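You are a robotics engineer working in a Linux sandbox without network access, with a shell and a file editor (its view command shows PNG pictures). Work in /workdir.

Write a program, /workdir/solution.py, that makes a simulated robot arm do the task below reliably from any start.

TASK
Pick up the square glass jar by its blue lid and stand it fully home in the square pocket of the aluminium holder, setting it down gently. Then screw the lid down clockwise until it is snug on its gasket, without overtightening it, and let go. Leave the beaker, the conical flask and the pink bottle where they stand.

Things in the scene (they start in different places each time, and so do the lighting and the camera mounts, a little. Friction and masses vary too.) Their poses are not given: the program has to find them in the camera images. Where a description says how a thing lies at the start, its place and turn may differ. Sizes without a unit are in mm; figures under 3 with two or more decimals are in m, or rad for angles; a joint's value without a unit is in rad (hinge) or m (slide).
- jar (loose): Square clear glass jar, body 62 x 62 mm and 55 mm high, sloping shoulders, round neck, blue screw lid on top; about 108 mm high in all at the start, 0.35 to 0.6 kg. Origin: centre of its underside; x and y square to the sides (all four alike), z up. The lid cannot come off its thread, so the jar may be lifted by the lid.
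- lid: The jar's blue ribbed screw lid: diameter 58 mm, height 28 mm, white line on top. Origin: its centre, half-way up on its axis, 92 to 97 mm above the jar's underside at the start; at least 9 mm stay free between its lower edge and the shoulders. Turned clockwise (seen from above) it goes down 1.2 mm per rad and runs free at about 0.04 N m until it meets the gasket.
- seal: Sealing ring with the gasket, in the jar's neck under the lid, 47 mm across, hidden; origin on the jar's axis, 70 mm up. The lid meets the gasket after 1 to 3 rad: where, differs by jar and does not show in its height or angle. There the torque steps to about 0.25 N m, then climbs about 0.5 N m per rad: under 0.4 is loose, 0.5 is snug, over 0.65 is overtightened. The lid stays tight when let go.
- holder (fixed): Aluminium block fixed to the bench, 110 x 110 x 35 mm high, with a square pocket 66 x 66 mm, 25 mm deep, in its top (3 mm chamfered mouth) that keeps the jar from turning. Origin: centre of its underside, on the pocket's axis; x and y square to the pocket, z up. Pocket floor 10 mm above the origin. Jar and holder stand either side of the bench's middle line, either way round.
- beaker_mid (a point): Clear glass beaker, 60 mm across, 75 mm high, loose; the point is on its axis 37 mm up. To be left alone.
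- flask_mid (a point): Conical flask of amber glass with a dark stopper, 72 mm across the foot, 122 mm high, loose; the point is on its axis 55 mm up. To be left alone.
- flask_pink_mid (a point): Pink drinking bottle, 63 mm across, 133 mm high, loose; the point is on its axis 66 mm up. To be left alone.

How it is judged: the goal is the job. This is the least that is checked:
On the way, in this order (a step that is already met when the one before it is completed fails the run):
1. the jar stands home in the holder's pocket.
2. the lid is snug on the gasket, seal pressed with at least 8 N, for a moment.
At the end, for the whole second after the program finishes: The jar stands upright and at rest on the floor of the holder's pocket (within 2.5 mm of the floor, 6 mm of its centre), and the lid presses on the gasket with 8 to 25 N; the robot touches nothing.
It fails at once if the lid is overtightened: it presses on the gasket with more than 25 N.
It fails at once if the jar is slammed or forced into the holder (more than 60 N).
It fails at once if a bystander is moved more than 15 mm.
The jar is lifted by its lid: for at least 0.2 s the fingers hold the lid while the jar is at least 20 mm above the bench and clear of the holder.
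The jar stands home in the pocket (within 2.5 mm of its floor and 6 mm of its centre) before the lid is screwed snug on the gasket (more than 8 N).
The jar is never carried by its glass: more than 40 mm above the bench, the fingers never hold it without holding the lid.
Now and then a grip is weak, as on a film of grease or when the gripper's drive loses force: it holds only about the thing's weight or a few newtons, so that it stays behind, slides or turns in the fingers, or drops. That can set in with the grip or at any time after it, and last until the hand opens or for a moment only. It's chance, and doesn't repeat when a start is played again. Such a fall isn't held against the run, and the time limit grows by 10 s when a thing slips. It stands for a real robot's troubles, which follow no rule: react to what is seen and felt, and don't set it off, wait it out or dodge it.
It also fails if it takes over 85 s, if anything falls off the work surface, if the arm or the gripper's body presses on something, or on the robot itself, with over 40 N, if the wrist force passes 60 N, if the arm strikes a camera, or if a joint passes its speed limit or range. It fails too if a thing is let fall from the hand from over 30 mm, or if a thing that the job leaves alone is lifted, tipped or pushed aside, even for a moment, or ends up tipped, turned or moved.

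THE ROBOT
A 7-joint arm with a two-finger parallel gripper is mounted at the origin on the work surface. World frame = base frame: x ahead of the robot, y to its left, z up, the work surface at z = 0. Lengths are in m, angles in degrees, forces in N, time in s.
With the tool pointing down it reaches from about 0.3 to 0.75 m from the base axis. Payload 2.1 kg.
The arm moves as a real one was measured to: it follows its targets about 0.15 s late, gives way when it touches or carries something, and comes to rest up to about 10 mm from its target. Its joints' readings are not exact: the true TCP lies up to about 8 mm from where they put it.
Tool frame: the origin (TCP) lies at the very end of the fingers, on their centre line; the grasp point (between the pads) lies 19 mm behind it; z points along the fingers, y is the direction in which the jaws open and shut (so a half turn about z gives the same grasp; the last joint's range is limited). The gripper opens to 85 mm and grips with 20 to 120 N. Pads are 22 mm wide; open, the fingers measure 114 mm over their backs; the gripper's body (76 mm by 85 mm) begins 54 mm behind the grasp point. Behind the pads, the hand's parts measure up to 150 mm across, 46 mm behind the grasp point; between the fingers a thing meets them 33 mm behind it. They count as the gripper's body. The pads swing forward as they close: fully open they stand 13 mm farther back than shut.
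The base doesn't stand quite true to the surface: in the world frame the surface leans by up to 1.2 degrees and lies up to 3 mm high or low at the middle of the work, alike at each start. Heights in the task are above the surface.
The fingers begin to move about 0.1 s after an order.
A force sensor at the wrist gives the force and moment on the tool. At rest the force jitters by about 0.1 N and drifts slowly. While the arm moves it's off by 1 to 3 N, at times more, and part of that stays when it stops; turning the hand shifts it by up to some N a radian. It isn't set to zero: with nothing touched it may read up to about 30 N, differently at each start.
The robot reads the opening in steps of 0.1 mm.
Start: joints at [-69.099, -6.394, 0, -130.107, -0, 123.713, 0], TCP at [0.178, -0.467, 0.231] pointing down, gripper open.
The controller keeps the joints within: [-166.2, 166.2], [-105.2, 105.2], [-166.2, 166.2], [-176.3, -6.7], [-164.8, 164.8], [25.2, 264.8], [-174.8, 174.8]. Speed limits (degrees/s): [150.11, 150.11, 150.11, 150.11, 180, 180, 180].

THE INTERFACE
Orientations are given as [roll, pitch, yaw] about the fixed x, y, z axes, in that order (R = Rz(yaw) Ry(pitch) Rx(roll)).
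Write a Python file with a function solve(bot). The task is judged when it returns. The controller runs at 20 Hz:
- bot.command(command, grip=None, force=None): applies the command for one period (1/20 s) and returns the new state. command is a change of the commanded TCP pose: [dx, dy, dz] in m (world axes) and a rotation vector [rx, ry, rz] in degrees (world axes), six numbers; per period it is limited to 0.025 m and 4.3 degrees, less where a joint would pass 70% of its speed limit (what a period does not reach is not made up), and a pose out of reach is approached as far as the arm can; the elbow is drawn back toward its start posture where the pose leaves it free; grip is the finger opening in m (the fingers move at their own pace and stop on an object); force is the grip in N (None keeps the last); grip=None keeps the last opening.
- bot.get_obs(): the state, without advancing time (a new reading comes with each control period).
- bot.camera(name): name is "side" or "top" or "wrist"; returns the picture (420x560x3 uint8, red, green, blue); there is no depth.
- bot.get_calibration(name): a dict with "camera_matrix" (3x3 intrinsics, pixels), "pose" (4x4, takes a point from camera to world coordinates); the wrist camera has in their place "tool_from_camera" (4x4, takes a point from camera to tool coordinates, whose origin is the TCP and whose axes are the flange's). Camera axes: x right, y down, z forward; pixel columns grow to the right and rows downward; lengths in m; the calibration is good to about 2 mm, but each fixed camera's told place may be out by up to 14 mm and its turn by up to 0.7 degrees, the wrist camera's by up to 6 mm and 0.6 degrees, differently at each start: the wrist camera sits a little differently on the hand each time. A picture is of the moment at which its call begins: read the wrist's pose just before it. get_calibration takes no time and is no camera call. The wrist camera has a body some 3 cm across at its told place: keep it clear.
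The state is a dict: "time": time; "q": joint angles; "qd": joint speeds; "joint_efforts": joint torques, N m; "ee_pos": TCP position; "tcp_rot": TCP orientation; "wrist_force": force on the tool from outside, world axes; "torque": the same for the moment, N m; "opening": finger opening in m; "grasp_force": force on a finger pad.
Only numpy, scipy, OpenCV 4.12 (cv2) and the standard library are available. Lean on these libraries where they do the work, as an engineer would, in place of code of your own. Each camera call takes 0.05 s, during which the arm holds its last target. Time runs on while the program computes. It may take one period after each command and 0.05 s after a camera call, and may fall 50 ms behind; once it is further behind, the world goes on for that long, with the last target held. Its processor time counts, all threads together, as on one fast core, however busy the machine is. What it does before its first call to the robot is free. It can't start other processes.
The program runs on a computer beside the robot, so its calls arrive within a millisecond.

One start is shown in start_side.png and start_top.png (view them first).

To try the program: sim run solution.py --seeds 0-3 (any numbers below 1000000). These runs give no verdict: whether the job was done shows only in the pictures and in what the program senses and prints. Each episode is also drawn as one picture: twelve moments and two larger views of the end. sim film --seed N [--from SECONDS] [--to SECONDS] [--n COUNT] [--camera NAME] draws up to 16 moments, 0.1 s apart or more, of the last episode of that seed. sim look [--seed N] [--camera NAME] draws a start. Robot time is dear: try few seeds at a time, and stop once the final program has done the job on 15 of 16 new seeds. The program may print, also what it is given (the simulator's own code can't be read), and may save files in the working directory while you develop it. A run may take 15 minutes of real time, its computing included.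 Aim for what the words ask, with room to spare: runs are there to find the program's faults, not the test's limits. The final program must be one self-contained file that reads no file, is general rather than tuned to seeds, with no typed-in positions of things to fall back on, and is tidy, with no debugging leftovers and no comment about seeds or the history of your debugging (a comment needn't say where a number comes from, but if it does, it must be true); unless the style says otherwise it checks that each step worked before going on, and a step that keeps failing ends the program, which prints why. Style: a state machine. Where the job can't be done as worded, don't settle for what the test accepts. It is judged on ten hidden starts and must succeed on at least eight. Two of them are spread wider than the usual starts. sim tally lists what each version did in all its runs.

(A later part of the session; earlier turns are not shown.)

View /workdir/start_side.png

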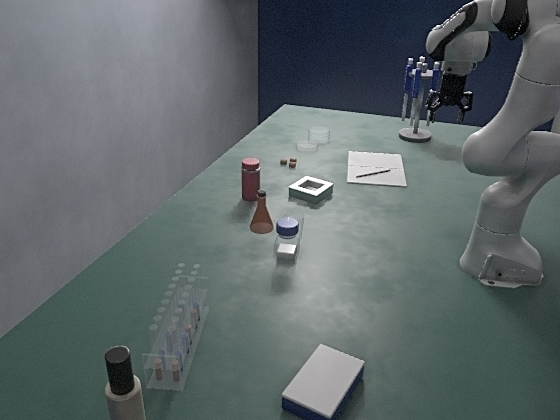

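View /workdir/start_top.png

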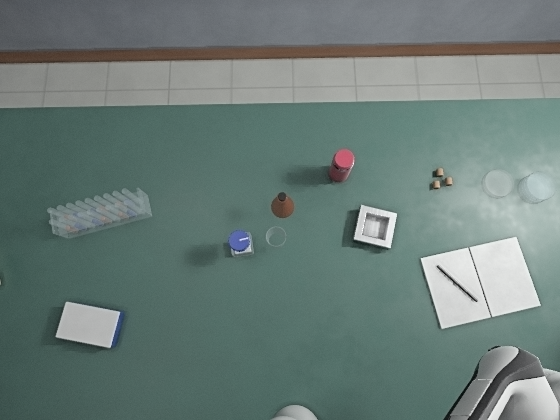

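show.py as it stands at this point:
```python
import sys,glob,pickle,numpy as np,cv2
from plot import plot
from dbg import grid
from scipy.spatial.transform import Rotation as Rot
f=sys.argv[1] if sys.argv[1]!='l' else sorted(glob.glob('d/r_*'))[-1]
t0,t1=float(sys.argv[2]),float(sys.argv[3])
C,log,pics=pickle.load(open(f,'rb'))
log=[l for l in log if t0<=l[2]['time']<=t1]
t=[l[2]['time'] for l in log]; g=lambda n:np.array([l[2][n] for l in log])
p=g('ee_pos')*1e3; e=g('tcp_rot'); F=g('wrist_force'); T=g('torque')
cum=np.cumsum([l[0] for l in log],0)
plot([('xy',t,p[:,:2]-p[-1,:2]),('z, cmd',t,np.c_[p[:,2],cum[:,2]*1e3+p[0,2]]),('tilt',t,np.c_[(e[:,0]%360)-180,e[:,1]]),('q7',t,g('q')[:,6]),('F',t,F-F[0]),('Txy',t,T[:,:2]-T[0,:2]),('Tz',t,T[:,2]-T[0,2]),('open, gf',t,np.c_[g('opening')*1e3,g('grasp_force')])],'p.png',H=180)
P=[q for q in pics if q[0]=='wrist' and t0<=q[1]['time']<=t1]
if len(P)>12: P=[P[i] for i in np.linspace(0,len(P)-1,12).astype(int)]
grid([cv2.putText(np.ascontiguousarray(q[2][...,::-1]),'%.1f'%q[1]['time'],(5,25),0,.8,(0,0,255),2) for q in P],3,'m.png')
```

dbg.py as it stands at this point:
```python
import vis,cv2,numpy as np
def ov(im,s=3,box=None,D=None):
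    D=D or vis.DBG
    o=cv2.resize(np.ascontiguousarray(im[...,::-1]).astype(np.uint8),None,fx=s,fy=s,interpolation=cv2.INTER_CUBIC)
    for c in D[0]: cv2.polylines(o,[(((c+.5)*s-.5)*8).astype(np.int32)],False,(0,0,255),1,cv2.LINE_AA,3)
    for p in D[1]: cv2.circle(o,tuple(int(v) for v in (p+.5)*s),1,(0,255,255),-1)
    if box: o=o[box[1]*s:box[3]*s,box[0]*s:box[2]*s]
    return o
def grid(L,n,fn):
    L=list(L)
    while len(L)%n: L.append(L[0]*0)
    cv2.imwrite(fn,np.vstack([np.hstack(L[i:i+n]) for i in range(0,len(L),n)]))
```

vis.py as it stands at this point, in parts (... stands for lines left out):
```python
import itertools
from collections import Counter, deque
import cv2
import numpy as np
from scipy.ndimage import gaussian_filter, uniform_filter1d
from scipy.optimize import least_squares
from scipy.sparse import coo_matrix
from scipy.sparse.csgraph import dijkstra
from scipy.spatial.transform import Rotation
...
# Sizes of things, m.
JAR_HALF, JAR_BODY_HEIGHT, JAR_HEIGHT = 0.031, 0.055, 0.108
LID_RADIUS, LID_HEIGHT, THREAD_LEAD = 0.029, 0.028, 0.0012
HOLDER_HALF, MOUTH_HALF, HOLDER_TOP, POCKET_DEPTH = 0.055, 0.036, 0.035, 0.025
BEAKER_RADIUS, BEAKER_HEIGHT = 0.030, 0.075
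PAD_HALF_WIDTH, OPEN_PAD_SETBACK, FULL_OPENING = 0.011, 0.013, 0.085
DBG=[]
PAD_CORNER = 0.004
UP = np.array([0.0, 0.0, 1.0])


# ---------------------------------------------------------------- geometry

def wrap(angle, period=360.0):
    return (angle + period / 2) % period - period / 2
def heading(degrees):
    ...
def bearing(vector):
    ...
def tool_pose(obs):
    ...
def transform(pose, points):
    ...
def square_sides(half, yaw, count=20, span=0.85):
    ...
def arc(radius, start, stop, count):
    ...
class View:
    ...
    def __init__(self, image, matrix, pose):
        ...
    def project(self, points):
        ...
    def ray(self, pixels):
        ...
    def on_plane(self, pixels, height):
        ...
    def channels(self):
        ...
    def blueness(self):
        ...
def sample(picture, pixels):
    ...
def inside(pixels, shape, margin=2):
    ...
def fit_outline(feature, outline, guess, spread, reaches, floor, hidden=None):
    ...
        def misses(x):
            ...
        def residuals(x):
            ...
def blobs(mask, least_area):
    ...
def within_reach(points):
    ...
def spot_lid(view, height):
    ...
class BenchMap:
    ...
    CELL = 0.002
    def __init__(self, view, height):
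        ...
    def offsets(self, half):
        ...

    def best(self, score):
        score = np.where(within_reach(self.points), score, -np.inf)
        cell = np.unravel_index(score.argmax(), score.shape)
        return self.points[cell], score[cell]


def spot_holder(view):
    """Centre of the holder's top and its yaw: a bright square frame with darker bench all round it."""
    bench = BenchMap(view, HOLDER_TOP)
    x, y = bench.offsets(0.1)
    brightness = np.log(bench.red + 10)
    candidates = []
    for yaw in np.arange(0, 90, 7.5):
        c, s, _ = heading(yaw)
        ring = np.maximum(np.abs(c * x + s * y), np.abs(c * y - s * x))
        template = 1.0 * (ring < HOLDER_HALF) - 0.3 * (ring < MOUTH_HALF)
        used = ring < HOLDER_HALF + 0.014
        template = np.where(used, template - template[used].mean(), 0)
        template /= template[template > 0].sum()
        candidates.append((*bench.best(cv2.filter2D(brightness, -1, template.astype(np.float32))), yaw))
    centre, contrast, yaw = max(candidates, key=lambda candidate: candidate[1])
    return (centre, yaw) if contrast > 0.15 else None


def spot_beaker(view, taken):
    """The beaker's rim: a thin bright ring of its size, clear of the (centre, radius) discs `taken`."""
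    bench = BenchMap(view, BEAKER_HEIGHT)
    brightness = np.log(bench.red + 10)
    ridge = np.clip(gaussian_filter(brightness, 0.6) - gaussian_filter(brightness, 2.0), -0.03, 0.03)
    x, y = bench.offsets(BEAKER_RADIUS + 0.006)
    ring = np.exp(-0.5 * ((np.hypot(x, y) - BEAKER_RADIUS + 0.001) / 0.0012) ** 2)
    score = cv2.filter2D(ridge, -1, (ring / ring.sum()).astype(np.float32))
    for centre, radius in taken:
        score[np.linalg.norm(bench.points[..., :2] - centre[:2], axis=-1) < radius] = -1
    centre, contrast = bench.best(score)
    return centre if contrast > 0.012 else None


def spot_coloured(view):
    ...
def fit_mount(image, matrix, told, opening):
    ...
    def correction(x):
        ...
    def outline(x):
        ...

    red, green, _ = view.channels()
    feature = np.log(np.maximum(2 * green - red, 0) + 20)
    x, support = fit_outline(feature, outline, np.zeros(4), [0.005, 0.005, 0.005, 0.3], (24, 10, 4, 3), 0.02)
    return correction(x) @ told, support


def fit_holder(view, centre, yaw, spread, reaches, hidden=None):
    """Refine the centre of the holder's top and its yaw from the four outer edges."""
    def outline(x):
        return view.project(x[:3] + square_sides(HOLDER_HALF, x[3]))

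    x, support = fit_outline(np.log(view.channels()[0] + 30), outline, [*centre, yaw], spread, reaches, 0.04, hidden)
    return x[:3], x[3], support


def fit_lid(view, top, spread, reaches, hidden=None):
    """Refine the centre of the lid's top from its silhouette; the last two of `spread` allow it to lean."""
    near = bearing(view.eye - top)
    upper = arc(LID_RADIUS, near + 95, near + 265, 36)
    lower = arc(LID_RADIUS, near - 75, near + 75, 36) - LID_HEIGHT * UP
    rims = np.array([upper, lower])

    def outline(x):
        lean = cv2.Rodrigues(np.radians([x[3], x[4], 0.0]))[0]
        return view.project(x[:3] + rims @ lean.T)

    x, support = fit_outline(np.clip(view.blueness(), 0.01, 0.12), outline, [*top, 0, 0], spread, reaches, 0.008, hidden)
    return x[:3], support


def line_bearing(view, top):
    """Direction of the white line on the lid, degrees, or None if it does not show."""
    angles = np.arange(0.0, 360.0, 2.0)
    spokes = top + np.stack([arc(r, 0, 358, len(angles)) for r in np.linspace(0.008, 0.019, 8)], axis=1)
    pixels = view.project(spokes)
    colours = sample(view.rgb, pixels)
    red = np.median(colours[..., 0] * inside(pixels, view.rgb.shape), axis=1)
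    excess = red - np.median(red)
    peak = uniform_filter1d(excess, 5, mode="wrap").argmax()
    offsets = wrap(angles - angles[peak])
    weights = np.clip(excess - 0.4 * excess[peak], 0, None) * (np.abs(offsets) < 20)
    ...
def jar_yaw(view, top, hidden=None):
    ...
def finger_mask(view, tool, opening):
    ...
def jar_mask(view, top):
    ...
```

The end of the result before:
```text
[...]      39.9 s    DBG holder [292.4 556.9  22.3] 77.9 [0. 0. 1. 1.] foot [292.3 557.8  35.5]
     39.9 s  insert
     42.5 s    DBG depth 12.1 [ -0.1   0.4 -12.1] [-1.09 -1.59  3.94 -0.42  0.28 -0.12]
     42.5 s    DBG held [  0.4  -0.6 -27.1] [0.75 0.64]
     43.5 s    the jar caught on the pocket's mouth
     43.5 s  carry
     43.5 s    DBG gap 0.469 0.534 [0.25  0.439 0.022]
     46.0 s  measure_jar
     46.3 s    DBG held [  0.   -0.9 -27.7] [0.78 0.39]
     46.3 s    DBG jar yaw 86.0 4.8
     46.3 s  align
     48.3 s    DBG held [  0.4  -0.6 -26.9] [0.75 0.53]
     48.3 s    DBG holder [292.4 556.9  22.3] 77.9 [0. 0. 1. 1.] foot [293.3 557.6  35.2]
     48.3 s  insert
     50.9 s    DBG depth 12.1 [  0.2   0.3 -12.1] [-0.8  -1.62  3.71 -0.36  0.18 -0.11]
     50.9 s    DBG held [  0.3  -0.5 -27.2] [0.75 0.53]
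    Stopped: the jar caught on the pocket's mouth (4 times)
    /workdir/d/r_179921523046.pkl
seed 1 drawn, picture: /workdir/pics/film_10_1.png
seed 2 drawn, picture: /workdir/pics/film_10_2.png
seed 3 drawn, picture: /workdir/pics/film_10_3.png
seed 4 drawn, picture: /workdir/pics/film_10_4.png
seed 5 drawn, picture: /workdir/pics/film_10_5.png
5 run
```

```bash
cd /workdir; python3 show.py d/r_179921518999.pkl 17.5 31; cat > t5.py <<'E'
import pickle,numpy as np,cv2
from dbg import grid
L=[]
for f,ts in (('d/r_179921518999.pkl',(18.3,21.8,23.8)),('d/r_179921518655.pkl',(19.9,23.4,25.5)),('d/r_179921518174.pkl',(3.5,20.3,26.6))):
    C,log,pics=pickle.load(open(f,'rb'))
    for t in ts:
        q=min((p for p in pics if p[0]=='wrist'),key=lambda p:abs(p[1]['time']-t))
        L.append(cv2.resize(q[2][50:330,140:440,::-1],None,fx=2,fy=2,interpolation=cv2.INTER_CUBIC))
grid(L,3,'m.png')
E
python3 t5.py
```

View /workdir/m.png

View /workdir/p.png

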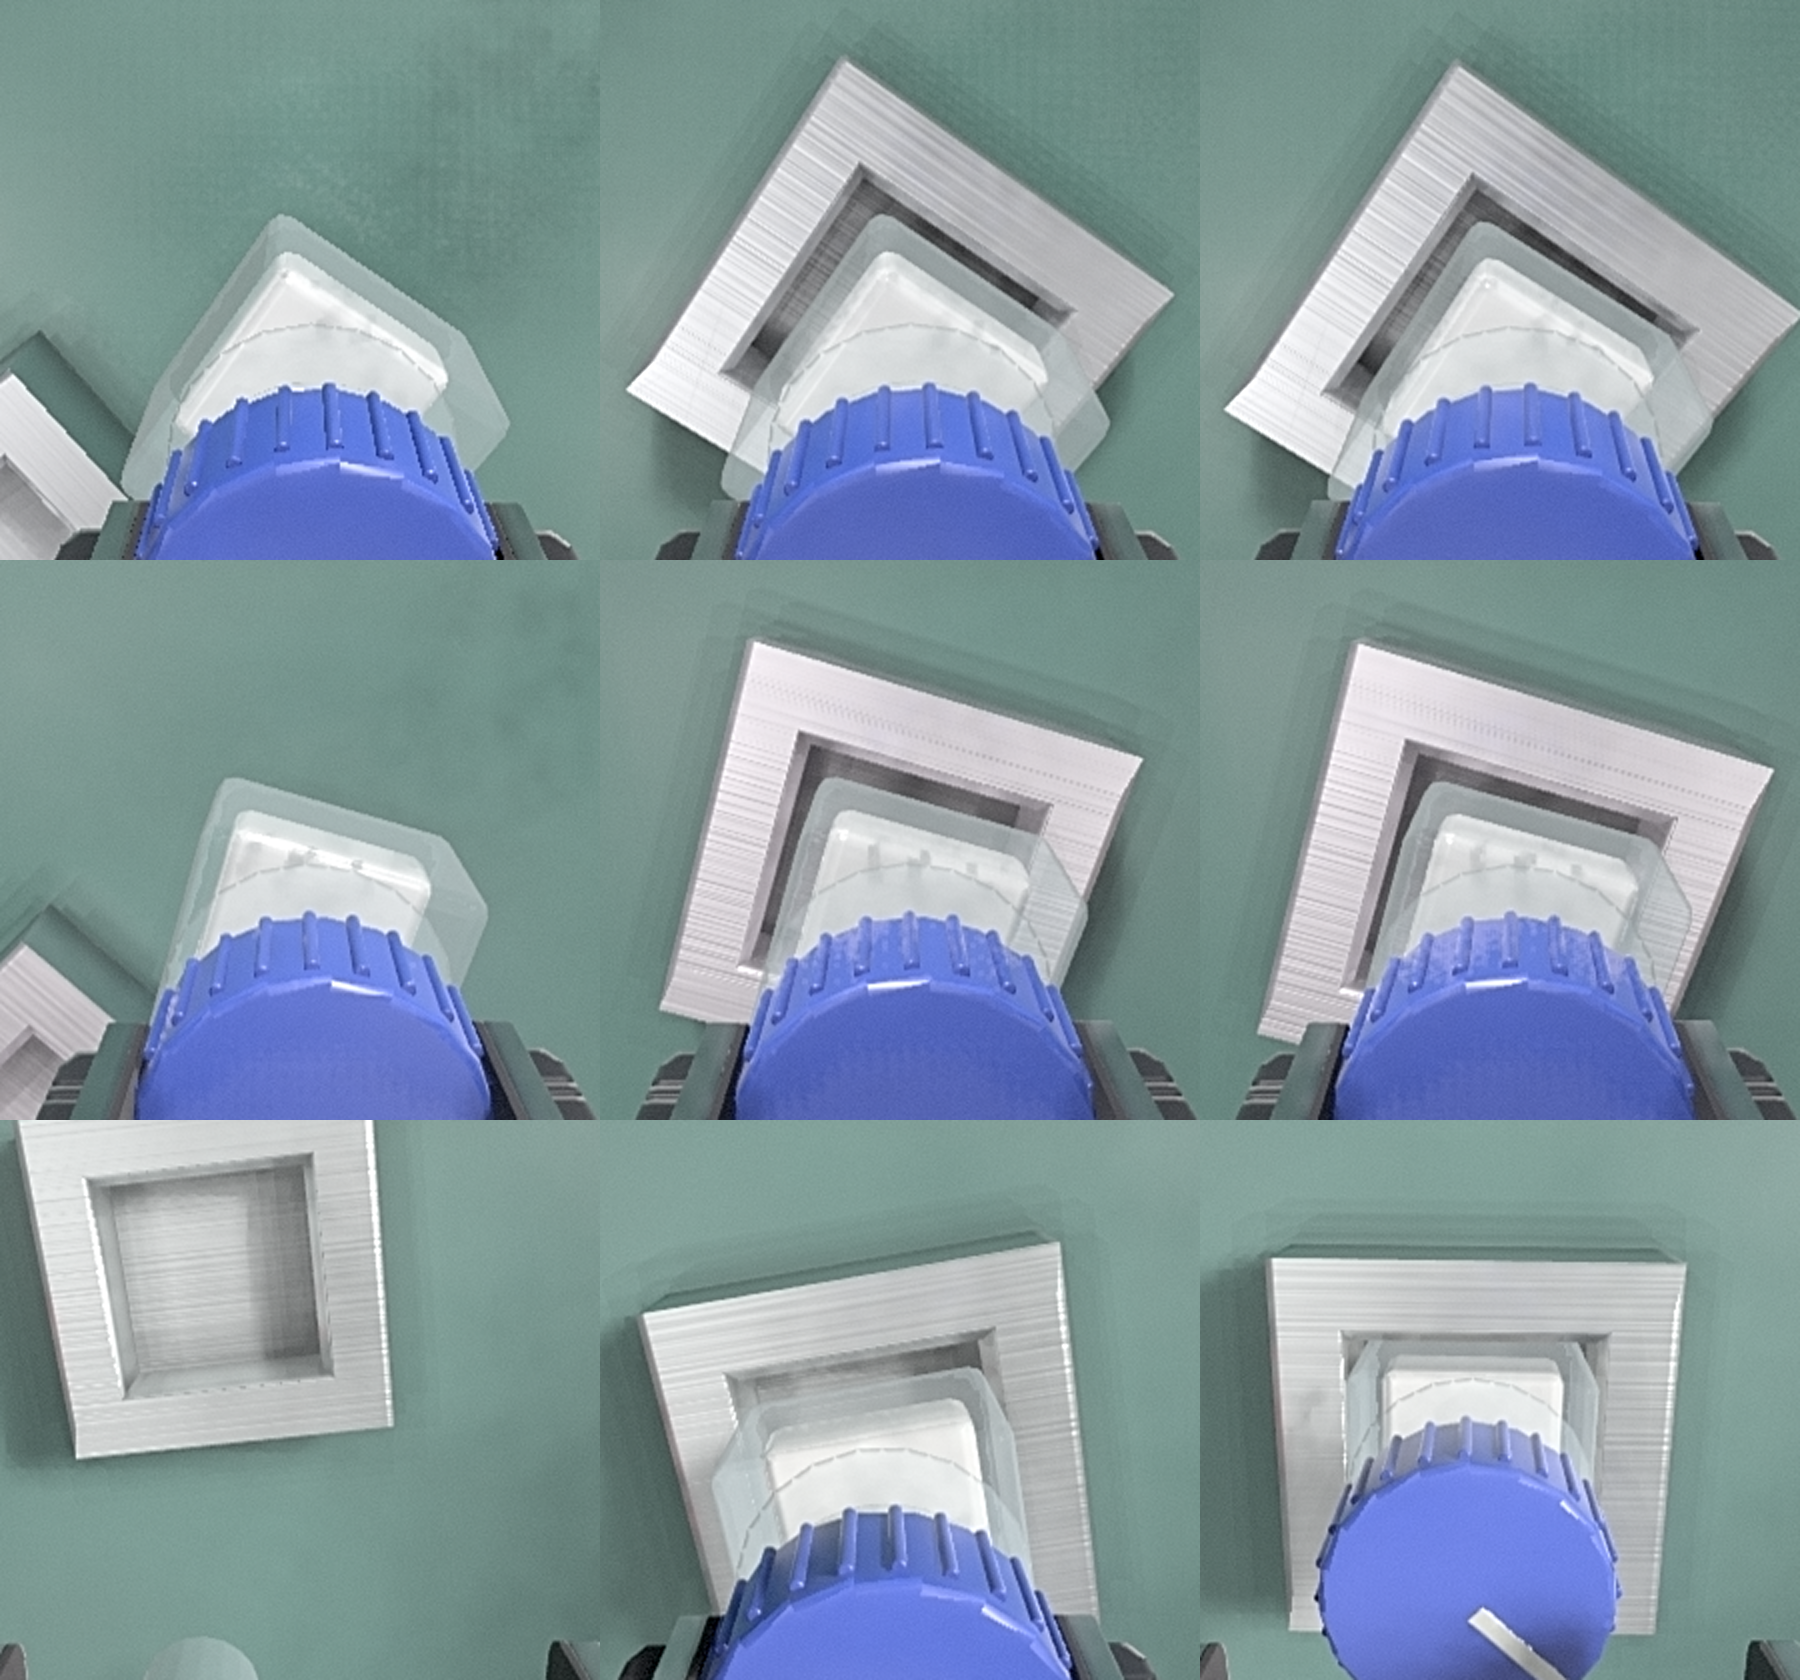

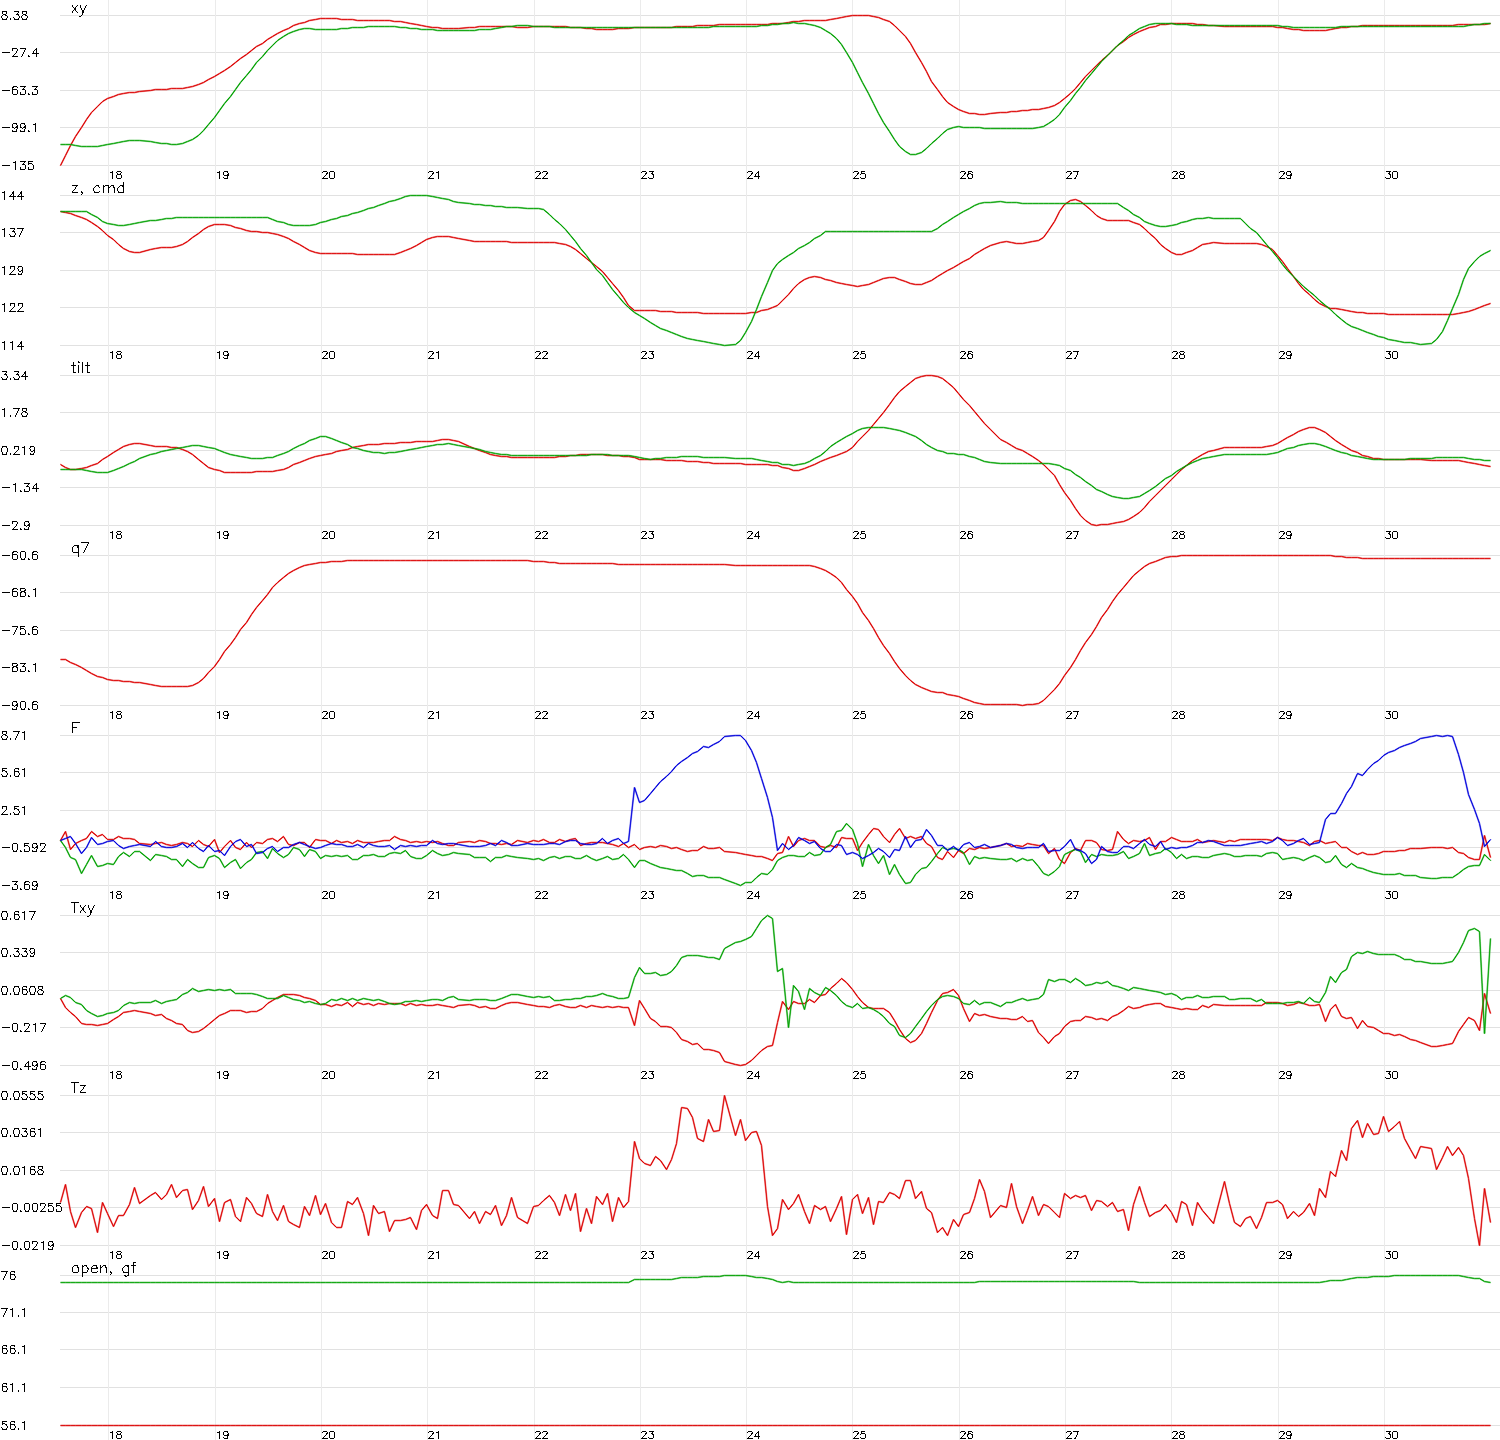

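```bash
cd /workdir; cat > t6.py <<'E'
from vis import *
from dbg import *
import vis,pickle,glob
np.set_printoptions(precision=1,suppress=True,linewidth=170)
def fk(q):
    q=np.radians(q);a=[0,0,0,.0825,-.0825,0,.088];d=[.333,0,.316,0,.384,0,.107];al=np.radians([0,-90,90,90,-90,90,90]);T=np.eye(4)
    for i in range(7):
        c,s,ca,sa=np.cos(q[i]),np.sin(q[i]),np.cos(al[i]),np.sin(al[i])
        T=T@np.array([[c,-s,0,a[i]],[s*ca,c*ca,-sa,-sa*d[i]],[s*sa,c*sa,ca,ca*d[i]],[0,0,0,1]])
    return T
L=[]
for f,t,lid,jy,t2,H,hy in (('d/r_179921518999.pkl',18.3,(-1,0,-27.5),72,23.8,(619,280.8,40.7),53.6),('d/r_179921518655.pkl',19.9,(0,0,-27.5),2,25.5,(562.1,301.4,41.8),63.1),('d/r_179921518174.pkl',15.5,(1.2,0,-28),3.5,20.3,(424.4,-129.1,32.8),81.9),('d/r_179921517810.pkl',14.5,(.1,0,-27.8),2.5,18.6,(394.9,-214.3,33.1),62.1),('d/r_179921495901.pkl',18.3,(.1,0,-27.1),48,22.8,(467.6,313.7,41.4),17.6),('d/r_179921523046.pkl',18.0,(-.8,0,-27),81.5,None,0,0)):
    C,log,pics=pickle.load(open(f,'rb'));W=[p for p in pics if p[0]=='wrist'];K=C['wrist']['camera_matrix']
    m,s=fit_mount(np.mean([w[2] for w in W[:3]],0),K,C['wrist']['tool_from_camera'],.0854)
    _,o,im=min(W,key=lambda p:abs(p[1]['time']-t));T=tool_pose(o);v=View(im,K,T@m)
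    print('flange',np.linalg.norm(fk(o['q'])[:3,3]-o['ee_pos'])*1e3)
    foot=transform(T,np.array(lid)/1e3+[0,0,.108])
    D=[np.concatenate([v.project(foot+square_sides(.031,jy,span=1)),v.project(foot+.005*UP+square_sides(.025,jy,span=1))]),[]]
    L.append(ov(im,2,(140,50,440,330),D))
    if t2:
        _,o,im=min(W,key=lambda p:abs(p[1]['time']-t2));T2=tool_pose(o);v=View(im,K,T2@m);H=np.array(H)/1e3
        D=[np.concatenate([v.project(H+square_sides(.055,hy,span=1)),v.project(H+square_sides(.036,hy,span=1))]),[]]
        L.append(ov(im,2,(140,50,440,330),D))
grid(L,4,'m.png')
E
python3 t6.py
```

View /workdir/m.png

```text
flange 173.39999999999986
flange 173.39999999999995
flange 173.4000000000002
flange 173.4000000000001
flange 173.39999999999995
flange 173.39999999999998
```

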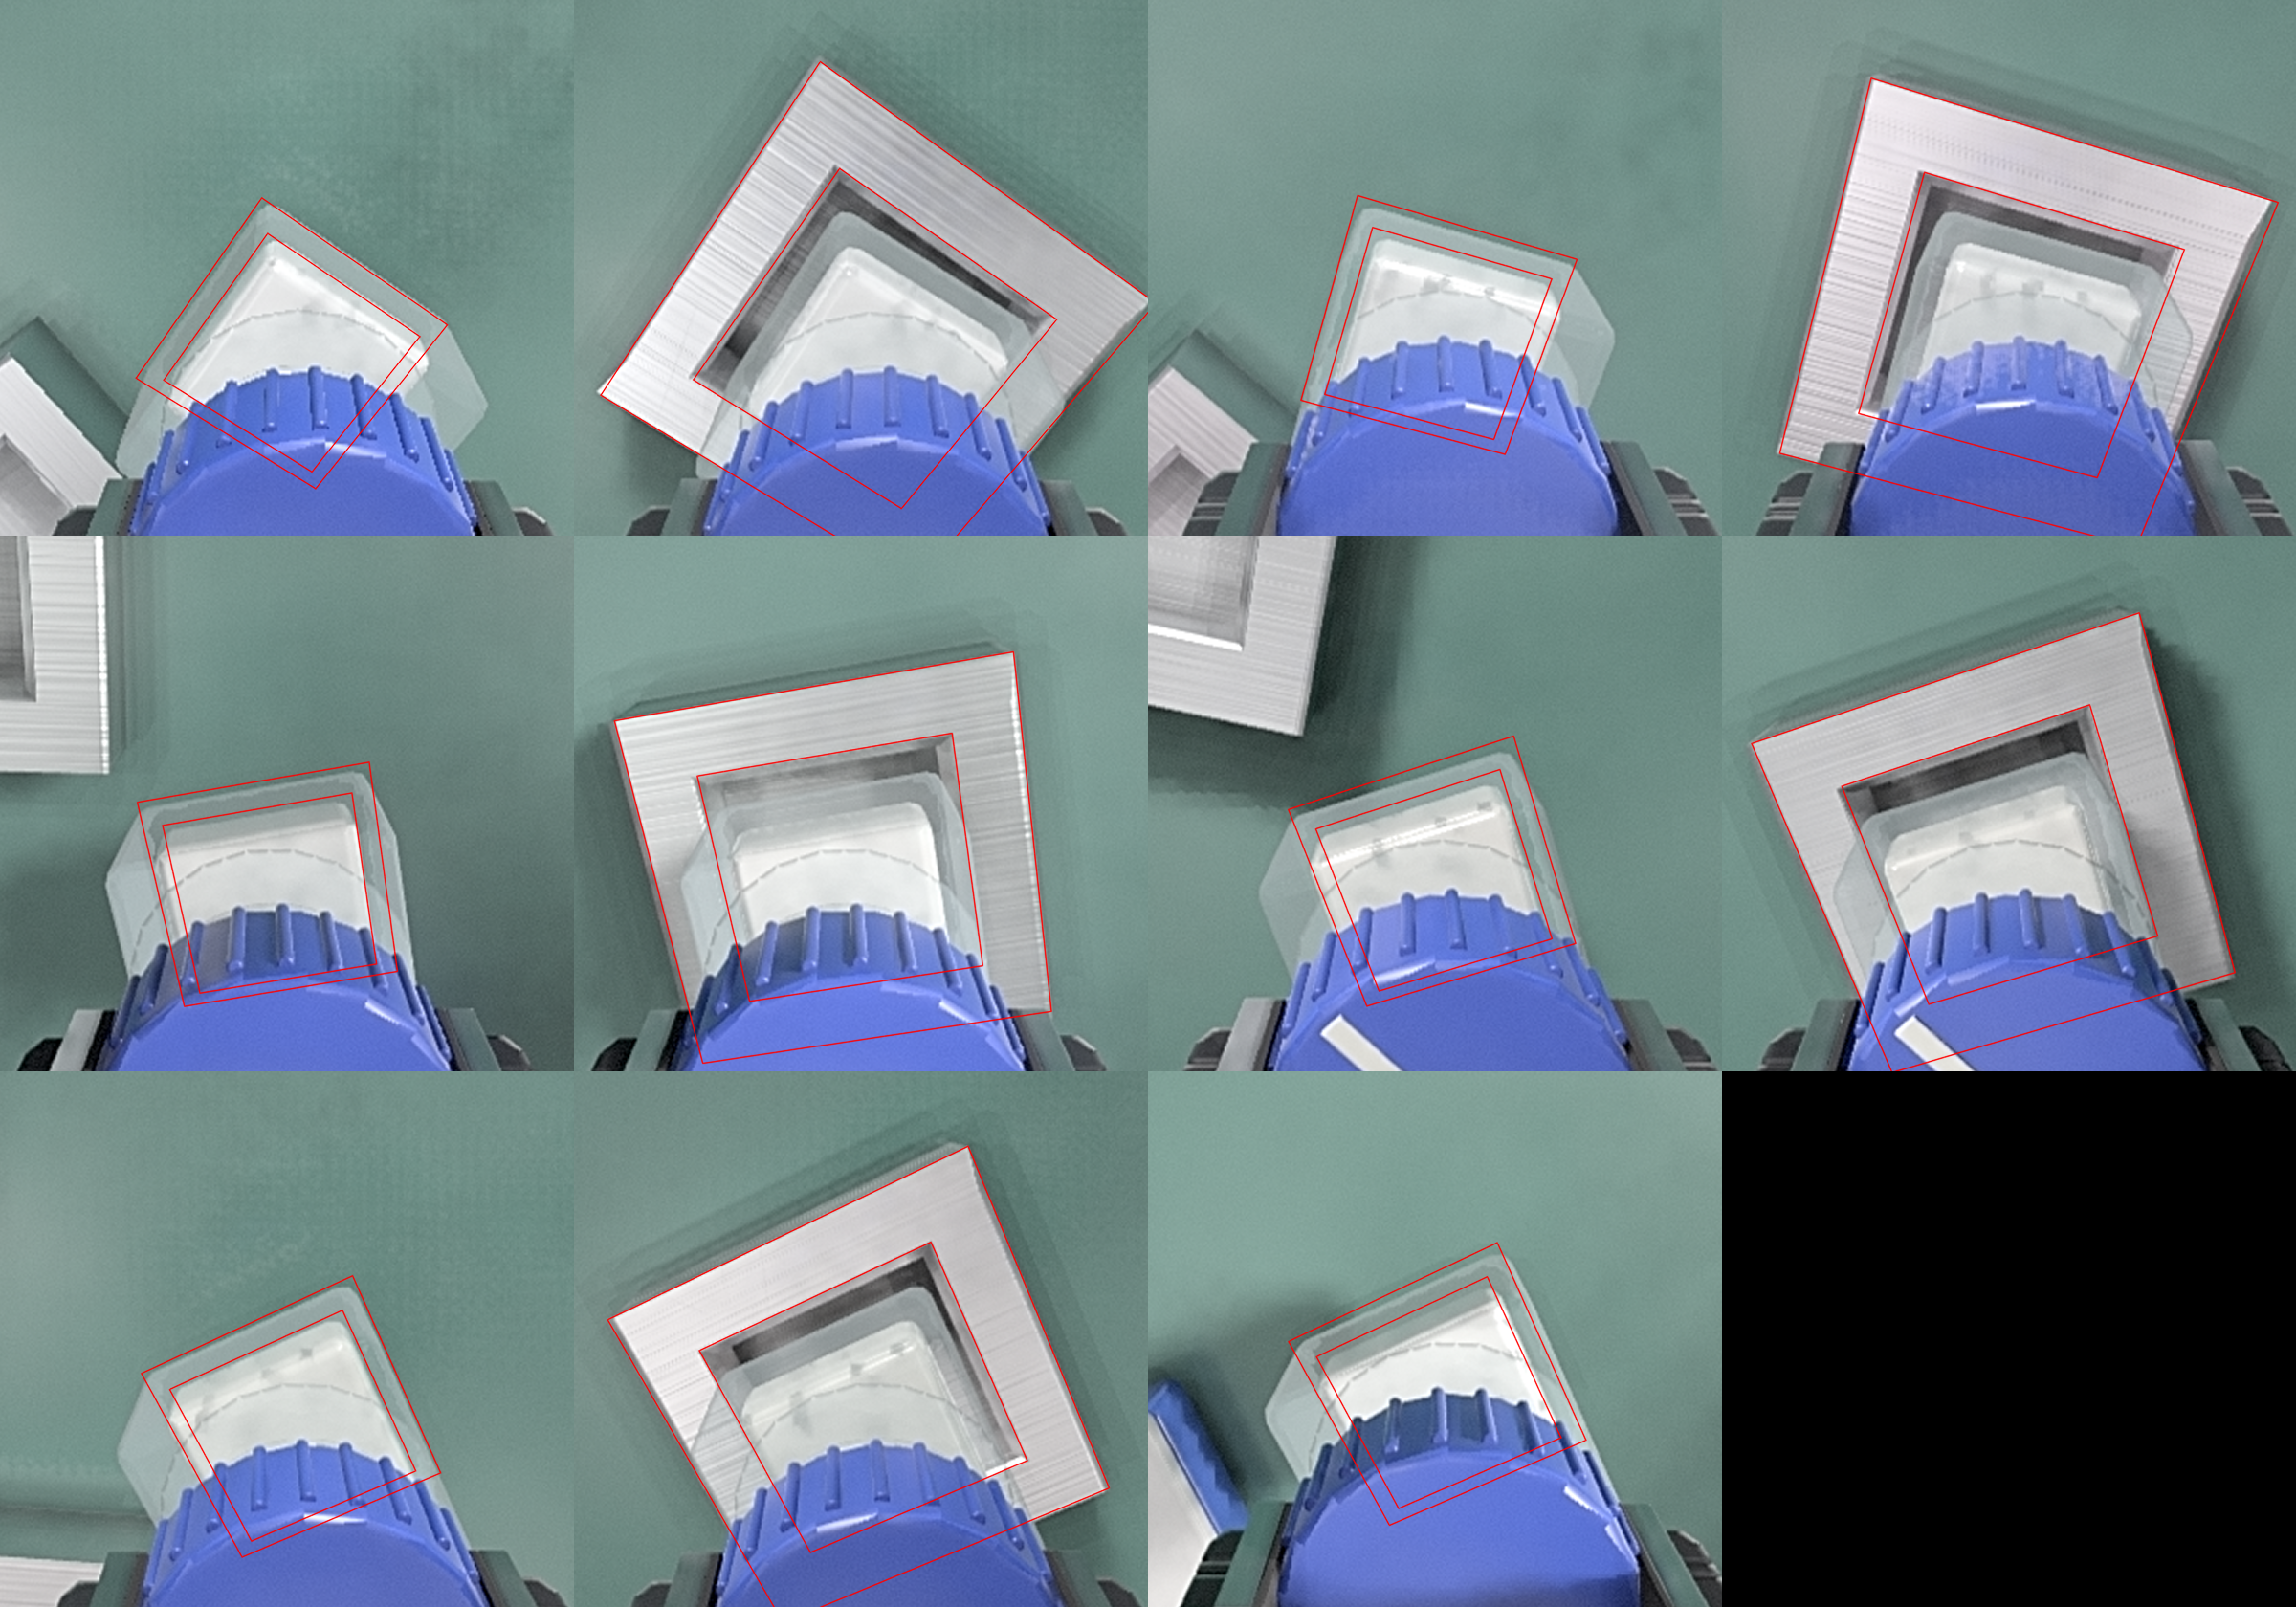

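```bash
cd /workdir; python3 - <<'E'
s=open('vis.py').read()
def between(a,b,new):
    global s
    i=s.index(a); j=s.index(b,i); s=s[:i]+new+s[j:]
between("def spot_holder","def spot_beaker",'''def spot_holder(view):
    """Centre of the holder's top and its yaw: a square frame of its size, brighter than the bench on all four sides."""
    bench = BenchMap(view, HOLDER_TOP)
    x, y = bench.offsets(0.085)
    brightness = np.log(bench.red + 10)

    def side_contrast(facing):
        c, s, _ = heading(facing)
        outward, along = c * x + s * y - HOLDER_HALF, np.abs(c * y - s * x) < 0.8 * HOLDER_HALF
        frame, around = along & (np.abs(outward + 0.007) < 0.007), along & (np.abs(outward - 0.007) < 0.007)
        return cv2.filter2D(brightness, -1, (frame / frame.sum() - around / around.sum()).astype(np.float32))

    candidates = [(*bench.best(np.min([side_contrast(yaw + k) for k in (0, 90, 180, 270)], axis=0)), yaw)
                  for yaw in np.arange(0, 90, 9.0)]
    centre, contrast, yaw = max(candidates, key=lambda candidate: candidate[1])
    DBG[:]=[contrast]
    return (centre, yaw) if contrast > 0.15 else None


''')
between("def fit_holder","def fit_lid",'''def fit_holder(view, centre, yaw, spread, reaches, hidden=None):
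    """Refine the centre of the holder's top and its yaw, by its outer edges and then by the pocket's mouth as well.

    Also returns how well the outer sides (first row) and the mouth's sides (second row) show.
    """
    def outer(x):
        return view.project(x[:3] + square_sides(HOLDER_HALF - HOLDER_BEVEL, x[3]))

    def both(x):
        return np.concatenate([outer(x), view.project(x[:3] + square_sides(MOUTH_HALF, x[3]))[:, ::-1]])

    feature = np.log(view.channels()[0] + 30)
    x, _ = fit_outline(feature, outer, [*centre, yaw], spread, reaches, 0.04, hidden)
    x, support = fit_outline(feature, both, x, spread, (3, 2.5), 0.02, hidden)
    return x[:3], x[3], support.reshape(2, 4)


def fit_foot(view, foot, yaw, hidden):
    """Refine the centre and yaw of the jar's underside from those of its edges that face the camera."""
    facing = [heading(yaw + k) @ (view.eye - foot) > JAR_HALF + 0.005 for k in (0, 90, 180, 270)]

    def outline(x):
        return view.project([x[0], x[1], foot[2]] + square_sides(JAR_HALF - JAR_BEVEL, x[2], span=0.75)[facing])

    x, support = fit_outline(np.log(view.channels()[0] + 30), outline, [*foot[:2], yaw], [0.002, 0.002, 1],
                             (7, 4, 3), 0.008, hidden)
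    return np.array([x[0], x[1], foot[2]]), x[2], support


''')
s=s.replace("PAD_CORNER = 0.004","PAD_CORNER = 0.004\nHOLDER_BEVEL, JAR_BEVEL = 0.0005, 0.0")
open('vis.py','w').write(s)
E
cat > t7.py <<'E'
from vis import *
from dbg import *
import vis,pickle,glob,time
np.set_printoptions(precision=1,suppress=True,linewidth=190)
L=[]
for f,t,lid,jy,t2,H,hy in (('d/r_179921518999.pkl',18.3,(-1,0,-27.5),72,23.8,(619,280.8,40.7),53.6),('d/r_179921518655.pkl',19.9,(0,0,-27.5),2,25.5,(562.1,301.4,41.8),63.1),('d/r_179921518174.pkl',15.5,(1.2,0,-28),3.5,20.3,(424.4,-129.1,32.8),81.9),('d/r_179921517810.pkl',14.5,(.1,0,-27.8),2.5,18.6,(394.9,-214.3,33.1),62.1),('d/r_179921495901.pkl',18.3,(.1,0,-27.1),48,22.8,(467.6,313.7,41.4),17.6),('d/r_179921523046.pkl',18.0,(-.8,0,-27),81.5,None,0,0)):
    C,log,pics=pickle.load(open(f,'rb'));W=[p for p in pics if p[0]=='wrist'];K=C['wrist']['camera_matrix']
    t0=time.process_time();print(f,spot_holder(View(pics[0][2],C['top']['camera_matrix'],C['top']['pose'])),vis.DBG,time.process_time()-t0)
    m,s=fit_mount(np.mean([w[2] for w in W[:3]],0),K,C['wrist']['tool_from_camera'],.0854)
    _,o,im=min(W,key=lambda p:abs(p[1]['time']-t));T=tool_pose(o);v=View(im,K,T@m)
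    foot=transform(T,np.array(lid)/1e3+[0,0,.108])
    c,y,s=fit_foot(v,foot,jy,None); print(' foot',(c-foot)@T[:3,:3]*1e3,y-jy,s)
    L.append(ov(im,3,(180,100,400,280)))
    if not t2: continue
    H=np.array(H)/1e3
    for vis.HOLDER_BEVEL in (0,.001,.0005):
        _,o,im=W[3];v=View(im,K,tool_pose(o)@m);c,y,s=fit_holder(v,H,hy,[.02,.02,.01,5],(50,20,6,3));print(' hover',c*1e3,y,s.ravel())
    P=[];A=[]
    for _,o,im in W[4:]:
        T=tool_pose(o)
        if np.linalg.norm(T[:2,3]-H[:2])<.008 and o['opening']<.06 and T[2,3]<H[2]+.065:
            v=View(im,K,T@m);hid=finger_mask(v,T,o['opening'])|jar_mask(v,transform(T,np.array([0,0,-.028])))
            c2,y,s=fit_holder(v,c,hy,[.003,.003,.002,1],(10,4,3),hid); P.append(c2);A.append(np.c_[np.eye(2),T[:2,:2]])
    if len(P)>4:
        P=np.array(P);sol=np.linalg.lstsq(np.vstack(A),P[:,:2].ravel(),rcond=None);print(' spin centre,bias',sol[0]*1e3,np.sqrt(sol[1]/len(P))*1e3,P[:,2]*1e3)
grid(L,3,'m.png')
E
python3 t7.py
```

View /workdir/m.png

```text
d/r_179921518999.pkl (array([0.6, 0.3, 0. ]), np.float64(54.0)) [np.float32(0.7243301)] 0.3751148150000001
 foot [ 0.2 -1.4  0. ] 0.14591658826583398 [1. 1.]
 hover [621.  278.9  39.7] 53.59103428239725 [1.  1.  1.  1.  0.5 0.6 1.  1. ]
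 hover [621.8 278.1  45.2] 53.64233896036071 [1.  1.  1.  1.  0.  0.  0.1 0.2]
 hover [621.3 278.4  42.4] 53.607619617594864 [1.  1.  1.  1.  0.2 0.1 0.3 0.6]
d/r_179921518655.pkl (array([0.6, 0.3, 0. ]), np.float64(63.0)) [np.float32(0.73077935)] 0.361167869
 foot [ 1.7  0.5 -0. ] 0.01321195435474376 [1.]
 hover [564.  300.   41.3] 63.332211962697976 [1.  1.  1.  1.  0.3 0.9 1.  1. ]
 hover [564.  299.6  44.7] 63.62911717588084 [0.7 0.9 1.  0.8 0.  0.7 1.  1. ]
 hover [564.  299.8  43.7] 63.369193707662 [1.  0.9 1.  0.6 0.  0.6 1.  1. ]
d/r_179921518174.pkl (array([ 0.4, -0.1,  0. ]), np.float64(81.0)) [np.float32(0.51417303)] 0.3713148129999997
 foot [ 1.7 -0.3  0. ] 0.10195870865832068 [1.]
 hover [ 423.5 -130.8   33.7] 81.99169759815332 [0.  1.  1.  1.  0.6 0.8 1.  1. ]
 hover [ 423.1 -130.6   38.2] 81.9523126370872 [0.7 1.  0.  1.  0.8 0.8 1.  1. ]
 hover [ 423.3 -130.7   35.6] 82.03598290769311 [0.  1.  0.8 1.  0.6 0.7 1.  1. ]
 spin centre,bias [ 424.3 -129.1   -0.2   -0.2] [0.3] [35.  35.  34.9 34.8 34.8 38.9 38.8 39.1 39.4 38.  38.3 38.5]
d/r_179921517810.pkl (array([ 0.4, -0.2,  0. ]), np.float64(63.0)) [np.float32(0.5695185)] 0.3578545879999999
 foot [ 2.5 -0.8  0. ] -0.4749377472501335 [1.]
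 hover [ 394.  -215.6   32.9] 62.06671529355143 [0.  1.  1.  1.  1.  0.3 1.  0.8]
 hover [ 393.6 -216.4   37.9] 62.07781627839161 [0.  1.  1.  1.  0.3 0.3 0.9 0.8]
 hover [ 393.8 -216.    35.4] 62.040981513732575 [0.  1.  1.  1.  1.  0.2 1.  0.7]
 spin centre,bias [ 393.6 -214.4    0.9    0.1] [0.1] [34.7 34.7 34.7 34.6 34.8 38.  38.  38.1 38.2]
d/r_179921495901.pkl (array([0.5, 0.3, 0. ]), np.float64(18.0)) [np.float32(0.7168489)] 0.3346316589999998
 foot [ 0.9 -0.4  0. ] -0.08205213613738493 [1.]
 hover [468.1 313.5  41.5] 17.514915172941063 [1.  0.5 1.  1.  1.  0.2 1.  0.9]
 hover [468.6 313.   47.5] 17.48735582617959 [1.  1.  1.  1.  0.8 0.  0.  0.8]
 hover [468.4 313.3  44.7] 17.482334810845497 [1.  1.  1.  1.  1.  0.  0.1 0.9]
 spin centre,bias [465.9 313.7  -0.8   0.2] [0.9] [42.7 42.7 42.9 39.9 39.9 40.3 44.  43.9 43.8 44.1 43.8 43.4 43.5 43.4]
d/r_179921523046.pkl (array([ 0.5, -0.2,  0. ]), np.float64(54.0)) [np.float32(0.53342235)] 0.3380155190000007
 foot [ 1.7 -0.8  0. ] -0.39283571183484867 [1.]
```

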